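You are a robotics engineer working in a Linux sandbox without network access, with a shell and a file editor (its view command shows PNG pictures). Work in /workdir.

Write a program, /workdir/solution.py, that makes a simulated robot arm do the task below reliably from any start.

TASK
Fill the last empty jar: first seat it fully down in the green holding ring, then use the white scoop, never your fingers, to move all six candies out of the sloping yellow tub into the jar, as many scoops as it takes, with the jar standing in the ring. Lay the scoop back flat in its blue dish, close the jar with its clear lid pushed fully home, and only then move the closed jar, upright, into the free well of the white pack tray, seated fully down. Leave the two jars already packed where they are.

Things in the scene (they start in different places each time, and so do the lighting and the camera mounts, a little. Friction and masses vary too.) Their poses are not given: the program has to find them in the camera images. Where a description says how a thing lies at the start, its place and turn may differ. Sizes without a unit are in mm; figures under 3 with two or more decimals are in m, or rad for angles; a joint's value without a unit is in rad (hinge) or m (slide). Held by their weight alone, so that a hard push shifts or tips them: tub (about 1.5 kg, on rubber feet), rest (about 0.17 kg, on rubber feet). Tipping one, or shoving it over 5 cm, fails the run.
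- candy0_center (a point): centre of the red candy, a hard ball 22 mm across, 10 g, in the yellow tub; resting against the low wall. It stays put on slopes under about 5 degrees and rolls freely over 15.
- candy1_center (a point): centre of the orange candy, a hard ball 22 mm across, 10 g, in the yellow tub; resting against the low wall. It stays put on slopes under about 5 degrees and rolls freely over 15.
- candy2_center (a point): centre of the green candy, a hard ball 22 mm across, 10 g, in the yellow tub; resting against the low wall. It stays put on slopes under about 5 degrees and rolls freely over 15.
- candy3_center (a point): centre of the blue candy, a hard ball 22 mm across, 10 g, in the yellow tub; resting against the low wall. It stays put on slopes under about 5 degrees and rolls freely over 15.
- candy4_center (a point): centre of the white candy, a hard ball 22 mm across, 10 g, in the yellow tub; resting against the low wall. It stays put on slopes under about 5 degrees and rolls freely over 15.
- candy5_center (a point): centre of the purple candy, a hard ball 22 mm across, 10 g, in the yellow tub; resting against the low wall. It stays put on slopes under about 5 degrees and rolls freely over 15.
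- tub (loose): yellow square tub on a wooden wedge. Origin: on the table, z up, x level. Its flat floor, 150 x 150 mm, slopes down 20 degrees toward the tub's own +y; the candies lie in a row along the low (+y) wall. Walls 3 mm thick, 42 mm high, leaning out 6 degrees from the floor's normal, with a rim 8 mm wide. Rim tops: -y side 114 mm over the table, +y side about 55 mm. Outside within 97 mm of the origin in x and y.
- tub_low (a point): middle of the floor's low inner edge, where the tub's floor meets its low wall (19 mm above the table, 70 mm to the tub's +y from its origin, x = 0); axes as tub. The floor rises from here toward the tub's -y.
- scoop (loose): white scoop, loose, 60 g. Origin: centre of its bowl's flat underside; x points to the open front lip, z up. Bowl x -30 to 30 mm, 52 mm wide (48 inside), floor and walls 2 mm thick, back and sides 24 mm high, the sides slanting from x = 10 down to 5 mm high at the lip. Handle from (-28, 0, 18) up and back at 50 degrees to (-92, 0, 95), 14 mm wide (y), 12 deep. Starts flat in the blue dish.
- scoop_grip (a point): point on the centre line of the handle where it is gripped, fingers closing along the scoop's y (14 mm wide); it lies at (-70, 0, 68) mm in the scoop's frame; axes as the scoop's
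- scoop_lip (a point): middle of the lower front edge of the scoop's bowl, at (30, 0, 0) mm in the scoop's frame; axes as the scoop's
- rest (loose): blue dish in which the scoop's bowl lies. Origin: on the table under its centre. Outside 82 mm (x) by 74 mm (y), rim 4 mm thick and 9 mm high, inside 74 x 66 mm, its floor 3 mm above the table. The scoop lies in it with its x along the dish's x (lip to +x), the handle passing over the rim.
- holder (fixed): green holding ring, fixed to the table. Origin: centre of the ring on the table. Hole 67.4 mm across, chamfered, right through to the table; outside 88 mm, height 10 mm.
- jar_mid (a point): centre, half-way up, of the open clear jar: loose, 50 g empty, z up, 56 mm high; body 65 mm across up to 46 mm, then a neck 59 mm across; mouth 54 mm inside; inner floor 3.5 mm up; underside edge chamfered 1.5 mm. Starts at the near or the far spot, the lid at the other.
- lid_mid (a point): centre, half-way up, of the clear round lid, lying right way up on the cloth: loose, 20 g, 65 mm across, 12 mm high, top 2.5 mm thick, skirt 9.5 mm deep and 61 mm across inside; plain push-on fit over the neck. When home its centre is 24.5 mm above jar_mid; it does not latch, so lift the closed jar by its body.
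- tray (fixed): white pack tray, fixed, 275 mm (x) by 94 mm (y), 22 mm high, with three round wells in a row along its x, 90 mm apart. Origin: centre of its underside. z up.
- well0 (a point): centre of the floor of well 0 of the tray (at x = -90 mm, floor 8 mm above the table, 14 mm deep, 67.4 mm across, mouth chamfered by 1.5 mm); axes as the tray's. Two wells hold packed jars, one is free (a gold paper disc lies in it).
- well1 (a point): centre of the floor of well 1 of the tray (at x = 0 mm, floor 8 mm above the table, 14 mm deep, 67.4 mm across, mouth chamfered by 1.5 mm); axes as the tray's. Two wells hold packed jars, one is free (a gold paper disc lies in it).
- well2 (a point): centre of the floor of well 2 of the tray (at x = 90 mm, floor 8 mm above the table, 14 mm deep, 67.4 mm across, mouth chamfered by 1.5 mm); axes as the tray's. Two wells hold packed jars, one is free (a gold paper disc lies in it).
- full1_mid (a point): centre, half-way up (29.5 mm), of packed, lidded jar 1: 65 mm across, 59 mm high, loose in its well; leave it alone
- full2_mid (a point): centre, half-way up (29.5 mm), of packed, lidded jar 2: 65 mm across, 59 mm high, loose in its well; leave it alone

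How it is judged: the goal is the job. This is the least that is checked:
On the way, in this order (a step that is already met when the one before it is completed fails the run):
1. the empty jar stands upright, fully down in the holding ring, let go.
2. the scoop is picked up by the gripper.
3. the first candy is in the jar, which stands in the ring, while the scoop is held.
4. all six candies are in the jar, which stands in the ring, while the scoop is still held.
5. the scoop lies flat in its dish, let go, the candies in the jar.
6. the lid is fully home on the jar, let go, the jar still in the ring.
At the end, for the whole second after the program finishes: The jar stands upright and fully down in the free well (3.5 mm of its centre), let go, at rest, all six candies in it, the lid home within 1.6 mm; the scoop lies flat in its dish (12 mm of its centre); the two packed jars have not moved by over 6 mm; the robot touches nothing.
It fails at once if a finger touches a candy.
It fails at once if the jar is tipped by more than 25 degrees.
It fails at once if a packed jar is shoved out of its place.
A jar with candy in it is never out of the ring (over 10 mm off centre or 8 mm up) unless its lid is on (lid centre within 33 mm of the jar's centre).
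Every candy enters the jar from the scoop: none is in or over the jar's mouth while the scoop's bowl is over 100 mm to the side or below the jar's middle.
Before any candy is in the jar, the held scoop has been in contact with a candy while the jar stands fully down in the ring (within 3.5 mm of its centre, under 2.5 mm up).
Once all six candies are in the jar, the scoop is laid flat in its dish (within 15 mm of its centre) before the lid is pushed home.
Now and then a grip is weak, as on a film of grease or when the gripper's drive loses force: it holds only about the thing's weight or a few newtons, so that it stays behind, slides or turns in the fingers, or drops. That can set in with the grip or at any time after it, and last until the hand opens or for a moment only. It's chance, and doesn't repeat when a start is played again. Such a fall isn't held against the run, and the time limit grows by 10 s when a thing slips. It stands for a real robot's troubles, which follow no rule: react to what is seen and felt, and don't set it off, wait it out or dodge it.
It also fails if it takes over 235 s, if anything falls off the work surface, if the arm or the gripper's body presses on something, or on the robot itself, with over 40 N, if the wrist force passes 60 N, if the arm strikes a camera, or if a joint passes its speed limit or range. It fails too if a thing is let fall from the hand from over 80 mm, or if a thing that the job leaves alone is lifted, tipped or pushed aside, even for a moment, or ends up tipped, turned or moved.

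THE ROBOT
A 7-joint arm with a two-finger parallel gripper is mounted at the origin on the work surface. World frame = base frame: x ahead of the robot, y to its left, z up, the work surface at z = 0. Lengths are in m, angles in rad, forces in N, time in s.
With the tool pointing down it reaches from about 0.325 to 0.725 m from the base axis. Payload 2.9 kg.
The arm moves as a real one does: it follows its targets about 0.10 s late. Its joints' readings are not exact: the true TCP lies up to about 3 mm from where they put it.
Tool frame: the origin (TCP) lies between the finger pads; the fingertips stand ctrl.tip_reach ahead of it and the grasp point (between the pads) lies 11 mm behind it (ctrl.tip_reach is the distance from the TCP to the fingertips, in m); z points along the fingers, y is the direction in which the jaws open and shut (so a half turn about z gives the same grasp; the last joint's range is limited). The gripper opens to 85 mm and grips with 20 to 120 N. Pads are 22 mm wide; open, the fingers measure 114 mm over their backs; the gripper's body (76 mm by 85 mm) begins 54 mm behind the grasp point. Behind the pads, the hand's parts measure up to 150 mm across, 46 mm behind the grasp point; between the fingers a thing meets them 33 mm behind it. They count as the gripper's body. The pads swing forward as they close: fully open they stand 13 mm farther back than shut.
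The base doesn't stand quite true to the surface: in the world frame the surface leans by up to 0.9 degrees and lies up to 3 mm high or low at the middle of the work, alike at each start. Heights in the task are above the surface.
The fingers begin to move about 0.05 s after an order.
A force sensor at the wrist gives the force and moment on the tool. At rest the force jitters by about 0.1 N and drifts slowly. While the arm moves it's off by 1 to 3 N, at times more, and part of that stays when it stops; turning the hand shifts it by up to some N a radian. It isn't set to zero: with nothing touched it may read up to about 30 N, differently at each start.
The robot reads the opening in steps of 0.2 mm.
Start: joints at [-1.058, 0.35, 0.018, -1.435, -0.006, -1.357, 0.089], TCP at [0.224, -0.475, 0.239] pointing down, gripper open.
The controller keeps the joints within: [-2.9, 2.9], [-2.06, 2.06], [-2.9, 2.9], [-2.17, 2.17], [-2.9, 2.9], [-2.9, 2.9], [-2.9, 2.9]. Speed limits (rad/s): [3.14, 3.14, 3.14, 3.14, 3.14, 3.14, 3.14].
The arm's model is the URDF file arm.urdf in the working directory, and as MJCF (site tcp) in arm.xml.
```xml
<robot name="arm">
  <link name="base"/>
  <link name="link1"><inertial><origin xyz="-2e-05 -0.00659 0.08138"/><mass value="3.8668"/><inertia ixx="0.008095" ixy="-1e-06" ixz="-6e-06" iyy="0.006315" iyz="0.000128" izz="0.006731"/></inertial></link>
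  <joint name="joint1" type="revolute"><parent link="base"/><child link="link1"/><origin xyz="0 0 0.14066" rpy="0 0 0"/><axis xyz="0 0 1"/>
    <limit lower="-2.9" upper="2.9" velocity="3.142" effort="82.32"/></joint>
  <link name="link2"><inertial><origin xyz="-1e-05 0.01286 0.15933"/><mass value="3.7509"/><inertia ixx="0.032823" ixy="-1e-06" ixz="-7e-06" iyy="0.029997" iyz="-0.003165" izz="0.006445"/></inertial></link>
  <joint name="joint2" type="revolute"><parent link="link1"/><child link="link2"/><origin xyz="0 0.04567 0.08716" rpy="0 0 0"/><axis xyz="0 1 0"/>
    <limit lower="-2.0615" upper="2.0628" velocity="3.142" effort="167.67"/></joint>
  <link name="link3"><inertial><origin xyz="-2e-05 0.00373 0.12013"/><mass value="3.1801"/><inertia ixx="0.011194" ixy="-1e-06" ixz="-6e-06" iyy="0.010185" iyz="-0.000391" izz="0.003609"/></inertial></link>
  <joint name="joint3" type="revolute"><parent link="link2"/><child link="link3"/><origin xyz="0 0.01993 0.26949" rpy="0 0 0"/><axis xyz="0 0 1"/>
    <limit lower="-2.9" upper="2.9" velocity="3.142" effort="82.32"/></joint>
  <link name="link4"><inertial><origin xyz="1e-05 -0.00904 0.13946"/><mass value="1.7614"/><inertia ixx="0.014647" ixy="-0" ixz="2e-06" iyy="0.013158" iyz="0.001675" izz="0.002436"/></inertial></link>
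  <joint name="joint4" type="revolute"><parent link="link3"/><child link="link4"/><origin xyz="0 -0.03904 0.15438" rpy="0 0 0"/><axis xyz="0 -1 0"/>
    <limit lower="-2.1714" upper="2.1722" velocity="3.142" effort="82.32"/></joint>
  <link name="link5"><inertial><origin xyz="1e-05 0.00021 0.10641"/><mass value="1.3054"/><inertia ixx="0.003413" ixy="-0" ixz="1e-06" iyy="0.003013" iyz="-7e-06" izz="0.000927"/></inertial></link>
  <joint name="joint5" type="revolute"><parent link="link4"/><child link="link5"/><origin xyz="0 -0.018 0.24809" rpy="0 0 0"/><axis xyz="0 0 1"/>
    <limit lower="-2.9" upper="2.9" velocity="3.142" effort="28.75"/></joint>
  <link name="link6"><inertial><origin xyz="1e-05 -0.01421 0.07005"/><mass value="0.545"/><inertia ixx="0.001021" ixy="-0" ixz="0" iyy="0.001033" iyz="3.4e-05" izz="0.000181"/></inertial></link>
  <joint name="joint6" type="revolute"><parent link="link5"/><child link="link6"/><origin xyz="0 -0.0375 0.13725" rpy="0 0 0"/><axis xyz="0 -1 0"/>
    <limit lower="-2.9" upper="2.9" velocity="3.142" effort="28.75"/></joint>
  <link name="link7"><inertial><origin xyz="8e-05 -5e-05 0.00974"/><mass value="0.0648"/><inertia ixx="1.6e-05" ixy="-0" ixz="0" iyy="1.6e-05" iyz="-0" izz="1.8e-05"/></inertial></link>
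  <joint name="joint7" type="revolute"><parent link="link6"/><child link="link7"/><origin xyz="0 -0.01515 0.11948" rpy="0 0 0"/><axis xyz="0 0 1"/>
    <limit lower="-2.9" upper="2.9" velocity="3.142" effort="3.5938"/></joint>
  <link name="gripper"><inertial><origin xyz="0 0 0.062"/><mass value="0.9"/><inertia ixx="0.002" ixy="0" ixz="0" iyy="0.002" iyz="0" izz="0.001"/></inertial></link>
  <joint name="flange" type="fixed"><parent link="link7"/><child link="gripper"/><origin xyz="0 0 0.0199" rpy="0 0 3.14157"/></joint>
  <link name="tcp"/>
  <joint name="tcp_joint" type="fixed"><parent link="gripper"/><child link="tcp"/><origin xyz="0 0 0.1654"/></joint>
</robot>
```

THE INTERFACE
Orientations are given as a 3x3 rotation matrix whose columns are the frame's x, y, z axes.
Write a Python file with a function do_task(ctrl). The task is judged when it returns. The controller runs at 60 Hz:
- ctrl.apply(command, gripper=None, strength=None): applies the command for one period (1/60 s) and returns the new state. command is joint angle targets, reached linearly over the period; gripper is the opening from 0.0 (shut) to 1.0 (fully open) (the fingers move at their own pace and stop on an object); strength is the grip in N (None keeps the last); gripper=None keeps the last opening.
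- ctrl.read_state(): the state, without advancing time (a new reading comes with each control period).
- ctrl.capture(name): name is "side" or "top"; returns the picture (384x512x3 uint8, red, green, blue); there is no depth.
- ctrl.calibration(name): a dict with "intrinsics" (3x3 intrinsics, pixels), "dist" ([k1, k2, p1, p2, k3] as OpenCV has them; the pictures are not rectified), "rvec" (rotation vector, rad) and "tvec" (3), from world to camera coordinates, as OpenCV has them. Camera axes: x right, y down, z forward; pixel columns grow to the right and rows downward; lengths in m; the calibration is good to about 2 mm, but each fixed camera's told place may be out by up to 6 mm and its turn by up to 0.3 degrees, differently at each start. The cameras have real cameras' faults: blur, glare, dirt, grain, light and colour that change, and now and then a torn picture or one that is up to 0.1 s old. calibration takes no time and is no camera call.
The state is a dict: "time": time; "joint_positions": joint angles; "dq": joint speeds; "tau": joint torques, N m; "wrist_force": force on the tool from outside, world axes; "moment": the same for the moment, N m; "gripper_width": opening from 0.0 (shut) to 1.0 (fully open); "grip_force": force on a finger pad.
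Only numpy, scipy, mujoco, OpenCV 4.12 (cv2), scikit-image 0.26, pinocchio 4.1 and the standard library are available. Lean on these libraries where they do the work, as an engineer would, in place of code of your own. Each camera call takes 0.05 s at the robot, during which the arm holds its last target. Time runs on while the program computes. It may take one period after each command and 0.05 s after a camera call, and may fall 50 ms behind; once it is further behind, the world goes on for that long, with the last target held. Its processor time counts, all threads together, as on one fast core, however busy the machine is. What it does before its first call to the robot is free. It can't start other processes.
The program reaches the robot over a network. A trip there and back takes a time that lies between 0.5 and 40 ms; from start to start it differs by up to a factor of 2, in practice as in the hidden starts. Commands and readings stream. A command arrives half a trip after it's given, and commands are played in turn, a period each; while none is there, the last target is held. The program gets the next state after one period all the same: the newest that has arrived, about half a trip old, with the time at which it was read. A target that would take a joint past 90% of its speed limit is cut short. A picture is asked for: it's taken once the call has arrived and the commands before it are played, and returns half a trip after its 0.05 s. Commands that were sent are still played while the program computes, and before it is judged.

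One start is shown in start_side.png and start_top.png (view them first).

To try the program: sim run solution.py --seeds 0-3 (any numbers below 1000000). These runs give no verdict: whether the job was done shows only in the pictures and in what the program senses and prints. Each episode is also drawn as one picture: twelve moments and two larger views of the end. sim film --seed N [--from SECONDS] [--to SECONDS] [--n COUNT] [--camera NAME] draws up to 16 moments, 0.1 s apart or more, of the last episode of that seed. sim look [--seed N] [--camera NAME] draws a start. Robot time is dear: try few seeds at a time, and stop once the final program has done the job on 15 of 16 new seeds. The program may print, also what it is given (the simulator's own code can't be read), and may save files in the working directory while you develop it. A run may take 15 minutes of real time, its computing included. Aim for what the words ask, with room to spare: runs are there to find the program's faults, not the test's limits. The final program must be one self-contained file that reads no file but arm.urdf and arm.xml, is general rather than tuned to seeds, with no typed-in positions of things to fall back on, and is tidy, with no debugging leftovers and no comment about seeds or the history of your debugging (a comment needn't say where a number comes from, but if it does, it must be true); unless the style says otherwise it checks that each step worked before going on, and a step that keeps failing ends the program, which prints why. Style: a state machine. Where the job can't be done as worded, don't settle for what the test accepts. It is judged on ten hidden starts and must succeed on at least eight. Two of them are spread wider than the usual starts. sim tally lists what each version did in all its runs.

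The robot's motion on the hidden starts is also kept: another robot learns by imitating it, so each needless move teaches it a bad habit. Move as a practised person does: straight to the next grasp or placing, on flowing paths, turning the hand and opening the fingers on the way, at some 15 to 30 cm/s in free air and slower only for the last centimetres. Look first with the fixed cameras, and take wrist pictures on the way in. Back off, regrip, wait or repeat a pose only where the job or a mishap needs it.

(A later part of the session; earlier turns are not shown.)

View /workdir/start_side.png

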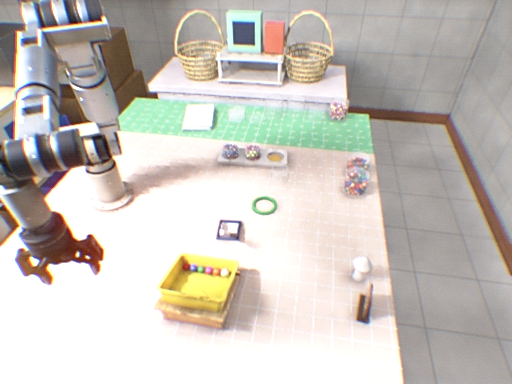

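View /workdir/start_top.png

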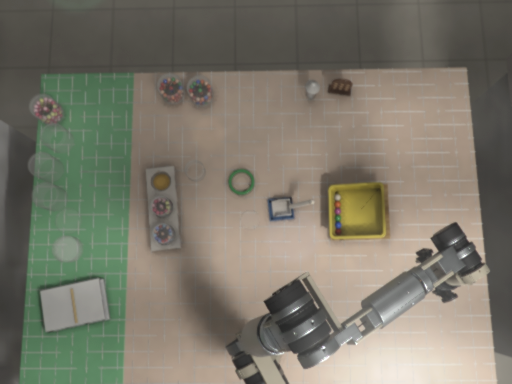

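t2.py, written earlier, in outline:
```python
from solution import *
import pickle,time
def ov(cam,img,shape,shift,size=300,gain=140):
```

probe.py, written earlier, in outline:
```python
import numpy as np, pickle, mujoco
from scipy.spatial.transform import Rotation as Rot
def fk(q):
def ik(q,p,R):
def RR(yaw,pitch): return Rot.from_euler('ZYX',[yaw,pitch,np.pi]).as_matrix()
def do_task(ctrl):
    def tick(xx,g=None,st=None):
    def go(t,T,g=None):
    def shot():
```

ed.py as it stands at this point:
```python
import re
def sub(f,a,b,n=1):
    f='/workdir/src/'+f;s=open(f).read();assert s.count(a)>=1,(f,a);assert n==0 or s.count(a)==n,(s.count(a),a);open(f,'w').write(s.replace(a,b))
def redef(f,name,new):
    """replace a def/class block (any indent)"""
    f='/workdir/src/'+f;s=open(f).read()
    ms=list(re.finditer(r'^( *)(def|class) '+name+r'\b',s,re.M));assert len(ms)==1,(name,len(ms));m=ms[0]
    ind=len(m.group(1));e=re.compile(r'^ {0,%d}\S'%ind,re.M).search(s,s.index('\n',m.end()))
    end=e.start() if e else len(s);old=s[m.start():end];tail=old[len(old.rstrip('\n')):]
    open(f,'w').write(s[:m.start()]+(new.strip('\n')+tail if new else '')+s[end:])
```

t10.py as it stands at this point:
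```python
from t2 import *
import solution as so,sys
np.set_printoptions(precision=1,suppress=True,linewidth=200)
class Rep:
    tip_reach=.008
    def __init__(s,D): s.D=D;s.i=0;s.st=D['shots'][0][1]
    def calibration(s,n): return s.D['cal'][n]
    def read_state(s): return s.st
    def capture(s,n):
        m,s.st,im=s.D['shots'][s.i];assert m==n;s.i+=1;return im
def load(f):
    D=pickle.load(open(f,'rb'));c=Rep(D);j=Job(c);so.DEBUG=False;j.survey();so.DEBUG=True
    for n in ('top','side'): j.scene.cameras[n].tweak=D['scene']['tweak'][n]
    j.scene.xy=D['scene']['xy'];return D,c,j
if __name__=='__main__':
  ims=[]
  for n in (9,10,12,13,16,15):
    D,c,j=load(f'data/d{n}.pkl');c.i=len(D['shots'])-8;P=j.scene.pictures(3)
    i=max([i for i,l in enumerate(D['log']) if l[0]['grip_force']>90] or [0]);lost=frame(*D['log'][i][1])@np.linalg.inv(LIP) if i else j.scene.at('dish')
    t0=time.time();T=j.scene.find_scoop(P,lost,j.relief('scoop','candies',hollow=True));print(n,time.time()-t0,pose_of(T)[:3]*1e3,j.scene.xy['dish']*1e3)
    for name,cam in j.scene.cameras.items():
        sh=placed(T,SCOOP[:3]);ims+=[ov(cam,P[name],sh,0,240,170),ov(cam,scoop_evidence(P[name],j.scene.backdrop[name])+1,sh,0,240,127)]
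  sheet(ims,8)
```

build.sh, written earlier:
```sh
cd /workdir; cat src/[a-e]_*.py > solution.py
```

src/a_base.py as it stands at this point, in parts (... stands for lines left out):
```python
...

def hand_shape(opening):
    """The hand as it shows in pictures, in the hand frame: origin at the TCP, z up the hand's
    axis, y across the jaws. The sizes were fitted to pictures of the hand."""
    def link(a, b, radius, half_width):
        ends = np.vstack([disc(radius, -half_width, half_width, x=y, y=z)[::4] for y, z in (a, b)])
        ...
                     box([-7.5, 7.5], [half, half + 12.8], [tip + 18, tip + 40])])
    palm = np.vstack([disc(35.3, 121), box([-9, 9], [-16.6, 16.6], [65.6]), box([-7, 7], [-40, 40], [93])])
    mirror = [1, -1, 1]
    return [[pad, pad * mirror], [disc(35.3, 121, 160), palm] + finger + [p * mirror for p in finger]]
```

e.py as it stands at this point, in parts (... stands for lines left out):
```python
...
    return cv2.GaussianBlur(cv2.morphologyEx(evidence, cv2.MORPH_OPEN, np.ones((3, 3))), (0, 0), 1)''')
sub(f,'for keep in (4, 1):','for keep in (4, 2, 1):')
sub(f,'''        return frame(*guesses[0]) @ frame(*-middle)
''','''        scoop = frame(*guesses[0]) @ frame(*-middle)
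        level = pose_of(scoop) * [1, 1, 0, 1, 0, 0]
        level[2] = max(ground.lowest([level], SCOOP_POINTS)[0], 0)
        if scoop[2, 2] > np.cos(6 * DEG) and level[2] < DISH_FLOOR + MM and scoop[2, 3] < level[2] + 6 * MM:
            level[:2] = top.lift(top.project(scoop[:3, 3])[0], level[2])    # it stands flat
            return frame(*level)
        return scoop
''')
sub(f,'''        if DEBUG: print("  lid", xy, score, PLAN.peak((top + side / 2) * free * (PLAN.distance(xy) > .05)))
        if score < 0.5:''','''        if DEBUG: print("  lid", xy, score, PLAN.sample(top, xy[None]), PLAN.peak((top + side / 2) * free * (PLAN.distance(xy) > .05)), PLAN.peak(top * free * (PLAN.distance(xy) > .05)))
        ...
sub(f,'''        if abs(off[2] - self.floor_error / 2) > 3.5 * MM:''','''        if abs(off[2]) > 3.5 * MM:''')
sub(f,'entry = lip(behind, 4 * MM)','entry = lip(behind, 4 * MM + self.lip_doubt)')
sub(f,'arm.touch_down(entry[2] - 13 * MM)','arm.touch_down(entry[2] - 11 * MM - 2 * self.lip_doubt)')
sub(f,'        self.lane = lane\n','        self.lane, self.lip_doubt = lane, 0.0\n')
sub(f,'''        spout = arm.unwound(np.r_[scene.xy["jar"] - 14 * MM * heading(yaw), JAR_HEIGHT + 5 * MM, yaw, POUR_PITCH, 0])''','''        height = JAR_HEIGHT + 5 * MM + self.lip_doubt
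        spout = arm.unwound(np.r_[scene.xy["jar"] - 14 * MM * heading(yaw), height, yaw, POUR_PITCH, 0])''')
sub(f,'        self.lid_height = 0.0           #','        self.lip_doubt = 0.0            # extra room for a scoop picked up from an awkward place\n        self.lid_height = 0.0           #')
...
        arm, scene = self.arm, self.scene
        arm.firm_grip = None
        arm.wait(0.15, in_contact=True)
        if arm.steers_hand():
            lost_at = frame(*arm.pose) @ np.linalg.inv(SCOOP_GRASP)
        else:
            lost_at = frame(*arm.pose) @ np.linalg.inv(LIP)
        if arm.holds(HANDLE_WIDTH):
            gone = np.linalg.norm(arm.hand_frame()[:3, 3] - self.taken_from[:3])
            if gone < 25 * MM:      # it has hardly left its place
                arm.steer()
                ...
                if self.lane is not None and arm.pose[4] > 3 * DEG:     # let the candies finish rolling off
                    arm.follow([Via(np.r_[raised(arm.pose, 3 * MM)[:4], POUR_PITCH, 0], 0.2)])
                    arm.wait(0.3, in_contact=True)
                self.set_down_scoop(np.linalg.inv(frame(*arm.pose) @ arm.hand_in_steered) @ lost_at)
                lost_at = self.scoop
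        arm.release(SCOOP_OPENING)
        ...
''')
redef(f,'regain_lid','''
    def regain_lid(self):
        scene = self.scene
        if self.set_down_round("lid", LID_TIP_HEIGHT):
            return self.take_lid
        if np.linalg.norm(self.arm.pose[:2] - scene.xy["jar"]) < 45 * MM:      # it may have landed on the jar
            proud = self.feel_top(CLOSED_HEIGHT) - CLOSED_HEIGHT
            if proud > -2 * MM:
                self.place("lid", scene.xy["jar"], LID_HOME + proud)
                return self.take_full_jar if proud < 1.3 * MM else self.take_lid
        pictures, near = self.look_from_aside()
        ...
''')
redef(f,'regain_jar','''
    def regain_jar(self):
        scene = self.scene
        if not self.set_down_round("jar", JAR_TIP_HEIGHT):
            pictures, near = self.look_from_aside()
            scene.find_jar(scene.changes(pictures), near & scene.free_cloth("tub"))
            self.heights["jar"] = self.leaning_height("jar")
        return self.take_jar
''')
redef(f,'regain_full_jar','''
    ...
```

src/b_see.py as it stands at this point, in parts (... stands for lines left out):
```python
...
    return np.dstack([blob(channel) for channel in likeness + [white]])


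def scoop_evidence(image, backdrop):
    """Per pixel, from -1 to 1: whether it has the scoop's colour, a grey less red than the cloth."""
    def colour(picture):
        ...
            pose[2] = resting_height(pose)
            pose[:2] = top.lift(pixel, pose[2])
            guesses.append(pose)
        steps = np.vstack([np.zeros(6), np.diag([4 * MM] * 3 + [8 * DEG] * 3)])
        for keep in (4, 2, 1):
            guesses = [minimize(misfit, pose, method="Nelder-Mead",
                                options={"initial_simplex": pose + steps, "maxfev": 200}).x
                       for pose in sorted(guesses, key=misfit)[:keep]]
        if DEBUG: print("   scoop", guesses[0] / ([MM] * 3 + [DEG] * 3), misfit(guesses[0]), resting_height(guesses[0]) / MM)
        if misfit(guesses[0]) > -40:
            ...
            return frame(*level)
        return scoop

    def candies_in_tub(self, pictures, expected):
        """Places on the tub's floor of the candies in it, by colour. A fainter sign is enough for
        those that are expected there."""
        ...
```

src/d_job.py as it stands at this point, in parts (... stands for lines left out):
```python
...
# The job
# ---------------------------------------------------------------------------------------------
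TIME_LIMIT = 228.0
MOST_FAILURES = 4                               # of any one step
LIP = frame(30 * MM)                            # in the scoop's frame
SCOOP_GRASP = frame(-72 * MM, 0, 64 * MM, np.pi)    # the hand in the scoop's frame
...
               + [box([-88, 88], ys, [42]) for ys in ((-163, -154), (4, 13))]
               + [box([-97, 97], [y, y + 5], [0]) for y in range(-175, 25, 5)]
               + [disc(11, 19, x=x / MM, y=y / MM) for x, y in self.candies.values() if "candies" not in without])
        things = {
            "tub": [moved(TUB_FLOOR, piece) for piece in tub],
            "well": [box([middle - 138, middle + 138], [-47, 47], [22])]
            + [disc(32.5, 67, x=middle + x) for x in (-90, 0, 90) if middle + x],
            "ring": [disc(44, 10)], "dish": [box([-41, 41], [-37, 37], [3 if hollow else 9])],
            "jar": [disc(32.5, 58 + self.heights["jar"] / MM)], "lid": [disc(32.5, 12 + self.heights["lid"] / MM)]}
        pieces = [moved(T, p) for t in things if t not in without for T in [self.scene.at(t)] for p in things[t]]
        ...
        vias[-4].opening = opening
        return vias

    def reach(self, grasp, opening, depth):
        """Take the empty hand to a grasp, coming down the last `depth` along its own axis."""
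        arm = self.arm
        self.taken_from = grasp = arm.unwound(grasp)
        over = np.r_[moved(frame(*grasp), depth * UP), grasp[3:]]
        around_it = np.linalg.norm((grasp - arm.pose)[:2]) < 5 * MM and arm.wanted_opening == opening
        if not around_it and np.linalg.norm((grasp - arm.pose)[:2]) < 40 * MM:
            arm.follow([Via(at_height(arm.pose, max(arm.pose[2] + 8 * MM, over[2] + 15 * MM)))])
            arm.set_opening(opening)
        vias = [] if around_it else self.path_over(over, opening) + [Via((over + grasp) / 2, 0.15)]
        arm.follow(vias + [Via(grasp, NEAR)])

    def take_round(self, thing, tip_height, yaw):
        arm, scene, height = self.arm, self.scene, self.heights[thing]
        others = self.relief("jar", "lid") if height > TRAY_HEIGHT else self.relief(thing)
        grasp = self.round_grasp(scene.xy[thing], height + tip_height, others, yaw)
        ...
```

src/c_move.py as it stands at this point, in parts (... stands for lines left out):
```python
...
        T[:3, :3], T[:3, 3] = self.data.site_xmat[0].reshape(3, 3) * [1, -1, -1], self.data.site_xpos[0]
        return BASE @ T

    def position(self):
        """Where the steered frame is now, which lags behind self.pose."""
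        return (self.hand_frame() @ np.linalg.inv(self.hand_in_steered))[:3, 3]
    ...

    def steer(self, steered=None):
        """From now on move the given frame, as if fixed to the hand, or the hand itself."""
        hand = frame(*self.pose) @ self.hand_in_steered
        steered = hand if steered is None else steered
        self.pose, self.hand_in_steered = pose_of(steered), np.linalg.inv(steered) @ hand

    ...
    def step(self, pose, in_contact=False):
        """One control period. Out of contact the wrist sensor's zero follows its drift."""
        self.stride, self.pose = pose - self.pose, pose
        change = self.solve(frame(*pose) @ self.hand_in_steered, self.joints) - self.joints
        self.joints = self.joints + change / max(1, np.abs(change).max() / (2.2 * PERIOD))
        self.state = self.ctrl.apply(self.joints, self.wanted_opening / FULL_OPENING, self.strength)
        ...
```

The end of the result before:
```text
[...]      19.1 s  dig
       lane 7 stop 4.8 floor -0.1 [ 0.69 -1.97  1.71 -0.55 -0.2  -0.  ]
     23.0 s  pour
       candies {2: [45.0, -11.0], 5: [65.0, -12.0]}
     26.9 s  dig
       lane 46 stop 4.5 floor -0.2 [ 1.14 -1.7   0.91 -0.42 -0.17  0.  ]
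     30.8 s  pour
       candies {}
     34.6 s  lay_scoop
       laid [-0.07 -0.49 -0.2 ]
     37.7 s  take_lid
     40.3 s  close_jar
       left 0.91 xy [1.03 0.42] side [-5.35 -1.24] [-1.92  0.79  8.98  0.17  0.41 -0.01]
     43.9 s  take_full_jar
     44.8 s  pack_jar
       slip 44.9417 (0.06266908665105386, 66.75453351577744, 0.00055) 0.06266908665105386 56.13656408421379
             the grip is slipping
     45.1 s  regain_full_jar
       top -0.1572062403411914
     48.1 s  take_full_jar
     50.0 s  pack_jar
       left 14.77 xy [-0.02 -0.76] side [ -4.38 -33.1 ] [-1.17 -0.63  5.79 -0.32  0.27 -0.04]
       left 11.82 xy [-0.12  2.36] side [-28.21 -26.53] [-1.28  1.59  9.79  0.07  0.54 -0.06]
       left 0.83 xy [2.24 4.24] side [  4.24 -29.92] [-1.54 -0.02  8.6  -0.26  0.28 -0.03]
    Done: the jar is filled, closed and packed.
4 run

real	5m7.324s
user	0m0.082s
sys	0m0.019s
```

```bash
cd /workdir; cat > t11.py <<'E'
from t2 import *
np.set_printoptions(precision=1,suppress=True,linewidth=200)
from probe import fk
def hand(q):
    p,R=fk(q);T=np.eye(4);T[:3,:3]=R*[1,-1,-1];T[:3,3]=p;return BASE@T
if __name__=='__main__':
  O=[];ims=[]
  for n in range(17):
    D=pickle.load(open(f'data/r{n}.pkl','rb'));o=[]
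    for name in ('top','side'):
        c=Camera(D['cal'][name],.005);s=[s for s in D['scene']['sightings'] if s[:2]==(name,'ring')][0];o+=list((D['scene']['xy']['ring']-c.lift(s[3],s[2][2]))*1e3)
    O.append(o);print(n,np.array(o))
    if n in (0,1,10,11,12,14):
        c.tweak=D['scene']['tweak']['side'];S=[s for s in D['shots'] if s[0]=='side']
        for s in (S[4],S[-1]): ims.append(ov(c,c.develop([s[2]])**.6,placed(hand(s[1]['joint_positions']),hand_shape(s[1]['gripper_width']*.085)),0,450,190))
  print(np.mean(O,0),np.std(O,0));sheet(ims,4)
E
python3 t11.py
```

View /workdir/pics/b.png

```text
0 [ 1.6  0.9  4.  -0. ]
1 [  7.  -13.1   1.9   2.3]
2 [-0.9 -3.6 -5.  -4.9]
3 [ 3.3 -0.3 -2.6 -0.7]
4 [ 9.7 -6.1  2.3  1.1]
5 [ 3.9 -5.8  3.8 -4.8]
6 [ 3.3 -1.6  0.8 -4.3]
7 [-0.7 -1.8  3.7 -4.7]
8 [1.2 0.5 1.  3.4]
9 [-3.2 -4.3  6.6 -4.3]
10 [ 6.6 -7.1  1.2 -9.6]
11 [10.4 -1.5  2.6 -3.3]
12 [  2.5 -11.2   5.   -3.1]
13 [ -4.9 -11.    4.6  -1.1]
14 [ 2.7 -9.6  3.4  4.9]
15 [ 3.9 -4.3  2.   0.2]
16 [ 5.2  3.4 -0.2  6.3]
[ 3.  -4.5  2.1 -1.3] [4.  4.6 2.7 4. ]
```

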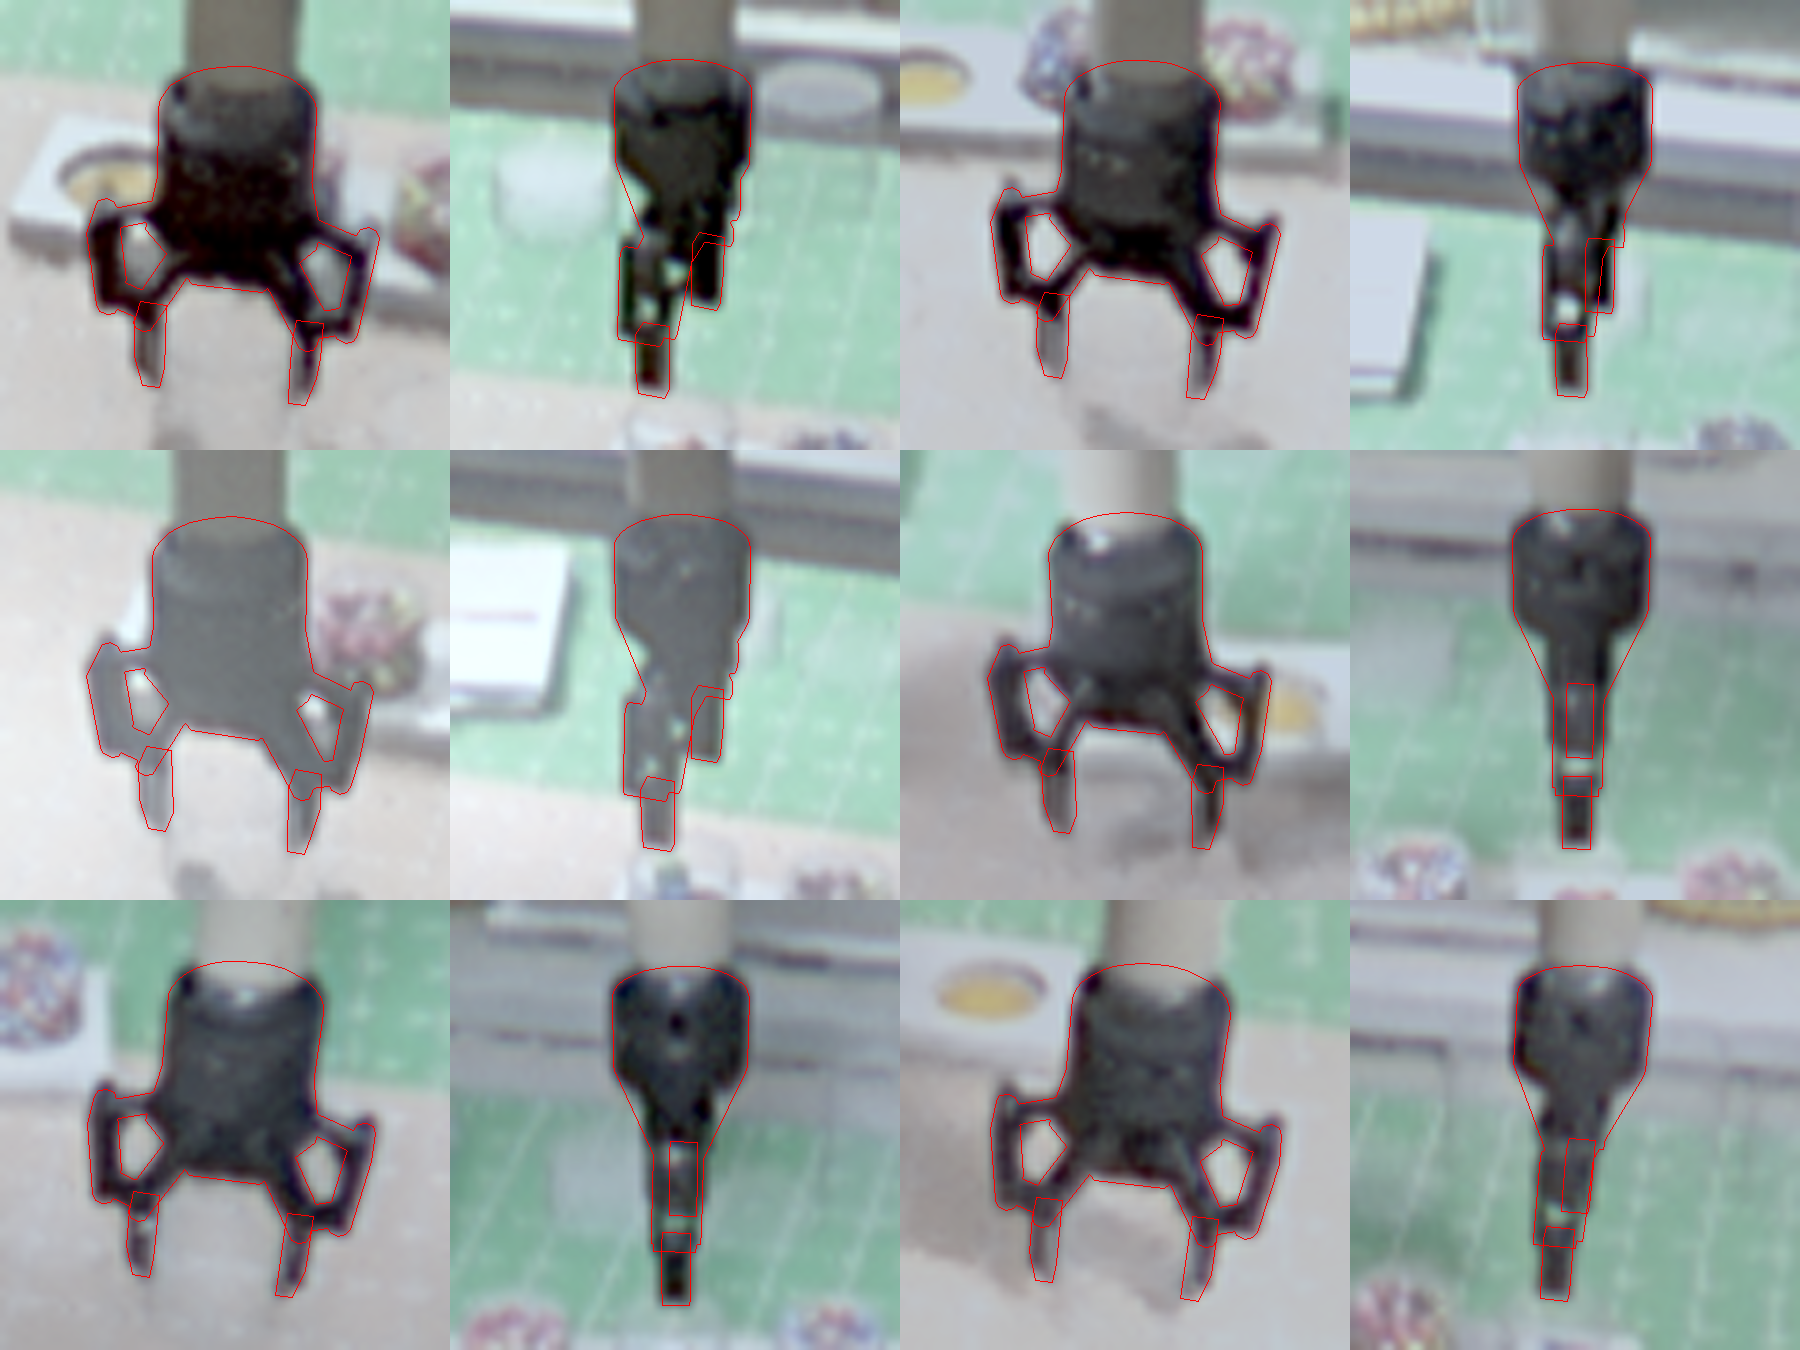

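```bash
cd /workdir; cat > e.py <<'E'
from ed import *
sub('a_base.py','''    return [[pad, pad * mirror], [disc(35.3, 121, 160), palm] + finger + [p * mirror for p in finger]]''','''    black = [disc(35.3, 121, 160), palm] + finger + [piece * mirror for piece in finger]
    return placed(frame(z=3 * MM), [[pad, pad * mirror], black])''')
sub('a_base.py','The sizes were fitted to pictures of the hand.','The sizes were fitted to pictures of the hand, the height of the whole\n    to where things were then met by touch.')
f='b_see.py'
sub(f,'''        scoop = frame(*guesses[0]) @ frame(*-middle)
        level = pose_of(scoop) * [1, 1, 0, 1, 0, 0]
        level[2] = max(ground.lowest([level], SCOOP_POINTS)[0], 0)
        if scoop[2, 2] > np.cos(6 * DEG) and level[2] < DISH_FLOOR + MM and scoop[2, 3] < level[2] + 6 * MM:
            level[:2] = top.lift(top.project(scoop[:3, 3])[0], level[2])    # it stands flat
            return frame(*level)
        return scoop
''','''        pose = guesses[0]
        floor = max(resting_height(pose * [1, 1, 1, 1, 0, 0]), middle[2])
        if np.hypot(*pose[4:]) < 18 * DEG and floor - middle[2] < DISH_FLOOR + MM:   # nothing there to lean on
            start = pose[[0, 1, 3]]
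            x, y, yaw = polish(lambda p: misfit(np.r_[p[:2], floor, p[2], 0, 0]), start, steps[[0, 1, 3]])
            pose = x, y, floor, yaw
        return frame(*pose) @ frame(*-middle)
''')
sub(f,'''        steps = np.vstack([np.zeros(6), np.diag([4 * MM] * 3 + [8 * DEG] * 3)])
''','''        steps = np.array([4 * MM] * 3 + [8 * DEG] * 3)
''')
sub(f,'''[minimize(misfit, pose, method="Nelder-Mead",
                                options={"initial_simplex": pose + steps, "maxfev": 200}).x
                       for pose in''','''[polish(misfit, pose, steps) for pose in''')
sub(f,'def scoop_evidence','''def polish(cost, start, steps):
    simplex = start + np.vstack([np.zeros(len(steps)), np.diag(steps)])
    return minimize(cost, start, method="Nelder-Mead", options={"initial_simplex": simplex, "maxfev": 200}).x


def scoop_evidence''')
sub(f,'    def candies_in_tub','''    def stray_candy(self, pictures):
        """Where a candy lies on the cloth, if one does."""
        total, views = 0, 0
        things = [moved(self.at("tub"), TUB), moved(self.at("jar"), disc(46, 0, 56)),
                  moved(self.at("dish"), DISH[0][0])]
        for name, camera in self.cameras.items():
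            new = candy_scores(pictures[name]) - np.maximum(candy_scores(self.backdrop[name]), 0)
            in_view = np.float32(1 - camera.silhouette(self.arm.bulk() + things, grow=3))
            new, in_view = (camera.rectify(image, PLAN, frame(z=CANDY_RADIUS)) for image in (new, in_view))
            total, views = total + new * in_view[..., None], views + in_view
        xy, score = PLAN.peak(total.max(2) / np.maximum(views, 1.3) * self.cloth)
        if DEBUG: print("   stray", xy, score)
        return xy if score > 0.3 else None

    def candies_in_tub''')
f='d_job.py'
sub(f,'MOST_FAILURES = 4 ','MOST_FAILURES = 6 ')
sub(f,'''        self.lane, self.lip_doubt = lane, 0.0
''','''        if self.lip_doubt:
            arm.steer(frame(*shifted(arm.pose, -stop * downhill)))
            stop = 0.0
        self.lane, self.lip_doubt = lane, 0.0
''')
sub(f,'''"dish": [box([-41, 41], [-37, 37], [3 if hollow else 9])],''','''"dish": dish,''')
sub(f,'''        things = {
''','''        dish = ([box([-41, 41], [-37, 37], [3 if hollow else 9])] + [box([x], [-37, 37], [9]) for x in (-40, 40)]
                + [box([-41, 41], [y], [9]) for y in (-36, 36)])
        things = {
''')
sub(f,'''        if arm.steers_hand():
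            lost_at = frame(*arm.pose) @ np.linalg.inv(SCOOP_GRASP)
        else:
            lost_at = frame(*arm.pose) @ np.linalg.inv(LIP)
''','''        lost_at = self.scoop if arm.steers_hand() else frame(*arm.pose) @ np.linalg.inv(LIP)
''')
sub(f,'< 5 * MM and arm.wanted_opening == opening','< 9 * MM and arm.wanted_opening == opening')
sub(f,'''        vias = [] if around_it else self.path_over(over, opening) + [Via((over + grasp) / 2, 0.15)]
        arm.follow(vias + [Via(grasp, NEAR)])''','''XX''')
redef(f,'reach','''
    def reach(self, grasp, opening, depth):
        """Take the empty hand to a grasp, coming down the last `depth` along its own axis."""
        arm = self.arm
        self.taken_from = grasp = arm.unwound(grasp)
        if np.linalg.norm((grasp - arm.pose)[:2]) < 10 * MM:      # already around it, or right over it
            if arm.wanted_opening != opening:
                arm.follow([Via(raised(arm.pose, 8 * MM), NEAR)])
                arm.set_opening(opening)
            arm.follow([Via(grasp, 0.045)])
        else:
            over = np.r_[moved(frame(*grasp), depth * UP), grasp[3:]]
            arm.follow(self.path_over(over, opening) + [Via((over + grasp) / 2, 0.15), Via(grasp, NEAR)])
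''')
s=open('src/d_job.py').read().replace('\nXX','');open('src/d_job.py','w').write(s)
sub(f,'''        scene = self.scene
        if not self.set_down_round("jar", JAR_TIP_HEIGHT):
            self.place("jar", scene.find_full''','''        scene = self.scene
        travelled = np.linalg.norm((frame(*self.arm.pose) @ self.arm.hand_in_steered)[:3, 3] - self.taken_from[:3])
        held = self.set_down_round("jar", JAR_TIP_HEIGHT)
        if held and travelled < 7 * MM:     # too little for the lid to have come off
            return self.take_full_jar
        if not held:
            self.place("jar", scene.find_full''')
sub(f,'(frame(*self.arm.pose) @ self.arm.hand_in_steered)','self.arm.aimed_hand()')
sub(f,'frame(*arm.pose) @ arm.hand_in_steered','arm.aimed_hand()')
sub(f,'arm.hand_frame()[:3, 3] - self.taken_from','arm.aimed_hand()[:3, 3] - self.taken_from')
sub('c_move.py','        hand = frame(*self.pose) @ self.hand_in_steered\n','        hand = self.aimed_hand()\n')
sub('c_move.py','self.solve(frame(*pose) @ self.hand_in_steered,','self.solve(self.aimed_hand(),')
sub('c_move.py','    def position(','''    def aimed_hand(self):
        return frame(*self.pose) @ self.hand_in_steered

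    def position(''')
E
python3 e.py; sh build.sh; export OMP_NUM_THREADS=1 OPENBLAS_NUM_THREADS=1; python3 t10.py
cat > t12.py <<'E'
from t10 import *
np.set_printoptions(precision=3)
for f in ['r0','r1','r3','r7','r8','r10','r11','r12','r14','d13']:
    D,c,j=load(f'data/{f}.pkl');print(f)
    g=np.array([l[0]['grip_force'] for l in D['log']])
    for i,s in enumerate(D['shots']):
        if s[0]=='top' and i>8 and D['shots'][i-2][1]['time']<s[1]['time']-1: c.i=i;P=j.scene.pictures();t0=time.time();j.scene.stray_candy(P)
print(time.time()-t0)
a=j.arm
for r in (.31,.33,.35,.37,.39,.72,.76,.79):
    o=[]
    for z,p in ((.005,0),(.06,0),(.16,.5),(.16,-.5)):
        q=np.r_[0,.4,0,-1.6,0,-1.1,1.5]
        for u in np.r_[np.linspace(0,1,60),np.ones(20)]:
            T=frame(r,0,.15+(z-.15)*u,-1.2,p*u);q0=q;q=a.solve(T,q,20 if u==0 else 2)
        H=a.hand_frame(q);o+=[np.linalg.norm((H-T)[:3,3])*1e3,np.abs((H-T)[:3,:3]).max()/DEG,q[2]]
    print(r,np.round(o,1))
E
python3 t12.py | tr '\n' ' ' | sed 's/   stray//g; s/\] 0\.\([0-9][0-9]\)[0-9]* \([rd]\)/] .\1\n\2/g; s/\] \(0\.[37][0-9] \[\)/]\n\1/g'; sim tally | tail -5
```

```text
unused stray_candy
   scoop [ 514.  -181.1   28.6   90.8    3.1    0.5] -340.02724764228293 20.718810591645777
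9 1.51975417137146 [ 515.7 -161.6    0. ] [449.3 -83.2]
   scoop [ 573.4 -350.1   62.6   85.7   -9.7    1.4] -679.8211441708838 59.164324996412354
10 1.4539201259613037 [ 574.6 -327.    46.3] [ 481.1 -132.7]
   scoop [ 557.2 -289.7   64.1   81.4   23.4   -1.9] -260.4482721300835 63.45131361467413
12 1.429952621459961 [ 559.4 -279.5   37.8] [509.4  16.3]
   scoop [532.4   5.2  33.   83.5  -3.4  -1.3] -400.19471042933617 27.876218958311096
13 1.4162445068359375 [535.3  26.2  14.2] [465.9 -35.8]
   scoop [ 592.2 -209.9   59.8   85.9  -21.7    3. ] -631.0532242935485 59.248792386037685
16 1.452918529510498 [ 593.  -183.9   48.6] [ 468.3 -105.3]
   scoop [457.  -55.8  25.6  77.4  -0.9   1. ] -437.36250696610705 23.445887732544602
15 1.054436445236206 [463.  -35.7   3. ] [456.4 -31.3]
r0  [0.548 0.19 ] 0.33395606  [0.548 0.19 ] 0.3312669  [0.548 0.19 ] 0.33228767  [0.455 0.312] .21
r1  [ 0.7   -0.025] 0.33444718  [ 0.7   -0.025] 0.33429325  [ 0.7   -0.025] 0.3332741  [0.375 0.4  ] .29
r3  [0.465 0.127] 0.31169  [0.465 0.127] 0.3088791  [0.465 0.127] 0.30907393  [0.465 0.127] 0.3106003  [0.36  0.387] .33
r7  [ 0.358 -0.06 ] 0.32774007  [ 0.358 -0.06 ] 0.32299966  [ 0.358 -0.06 ] 0.32554427  [ 0.358 -0.058] 0.3235963  [0.415 0.107] .35
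r8  [0.71  0.175] 0.2814747  [0.71  0.175] 0.27940172  [0.71  0.172] 0.27959633  [0.71  0.172] 0.2771396  [0.348 0.272] .24
r10  [0.588 0.187] 0.16938905  [0.67  0.002] 0.3336685  [0.67  0.002] 0.33486417  [0.673 0.007] 0.32367358  [ 0.655 -0.118] 0.37298986  [0.313 0.382] .18
r11  [0.448 0.047] 0.3054087  [0.448 0.052] 0.30594438  [ 0.475 -0.083] 0.34428722  [0.445 0.3  ] .22
r12  [0.55  0.237] 0.09849787  [0.35 0.37] 0.2011226  [ 0.478 -0.123] 0.3289101  [ 0.515 -0.125] 0.36351857  [ 0.515 -0.123] 0.37812904  [ 0.525 -0.118] 0.41863954  [ 0.525 -0.118] 0.41149142  [ 0.525 -0.118] 0.38718367  [0.345 0.587] .22
r14  [ 0.63  -0.018] 0.3075333  [ 0.63  -0.018] 0.33560333  [ 0.63  -0.013] 0.33785385  [0.643 0.397] .18
d13  [ 0.525 -0.158] 0.46918386 0.15029454231262207 0.31 [ 0.1  0.  -0.8  0.1  0.  -0.7  0.   0.   0.   0.1  0.  -1.2]
0.33 [ 0.1  0.  -0.6  0.   0.  -0.5  0.   0.  -0.   0.1  0.  -0.9]
0.35 [ 0.   0.  -0.4  0.   0.  -0.2  0.   0.  -0.   0.1  0.  -0.5]
0.37 [ 0.   0.  -0.1  0.   0.  -0.   0.   0.  -0.   0.   0.  -0.2]
0.39 [ 0.  0. -0.  0.  0.  0.  0.  0.  0.  0.  0. -0.]
0.72 [ 0.   0.   0.   0.   0.   0.   0.2  0.3 -0.1  0.   0.  -0. ]
0.76 [ 0.   0.   0.   0.   0.   0.  27.6  1.8  1.8  0.   0.  -0. ]
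0.79 [ 0.   0.   0.1  0.   0.   0.2 60.1  1.1  1.8  0.   0.   0.1] version 5, dev.py: 8 runs, on seeds 1-8; peak wrist force 14 N, highest fall 41 mm, largest shift of a thing to be left alone 0 mm
version 6, dev.py: 8 runs, on seeds 9-16; peak wrist force 0 N, highest fall 0 mm, largest shift of a thing to be left alone 0 mm
version 7, dev.py: 8 runs, on seeds 9-16; peak wrist force 19 N, highest fall 60 mm, largest shift of a thing to be left alone 0 mm
version 8, dev.py: 4 runs, on seeds 10-12,14; peak wrist force 15 N, highest fall 39 mm, largest shift of a thing to be left alone 0 mm
The program as it stands hasn't run.
```

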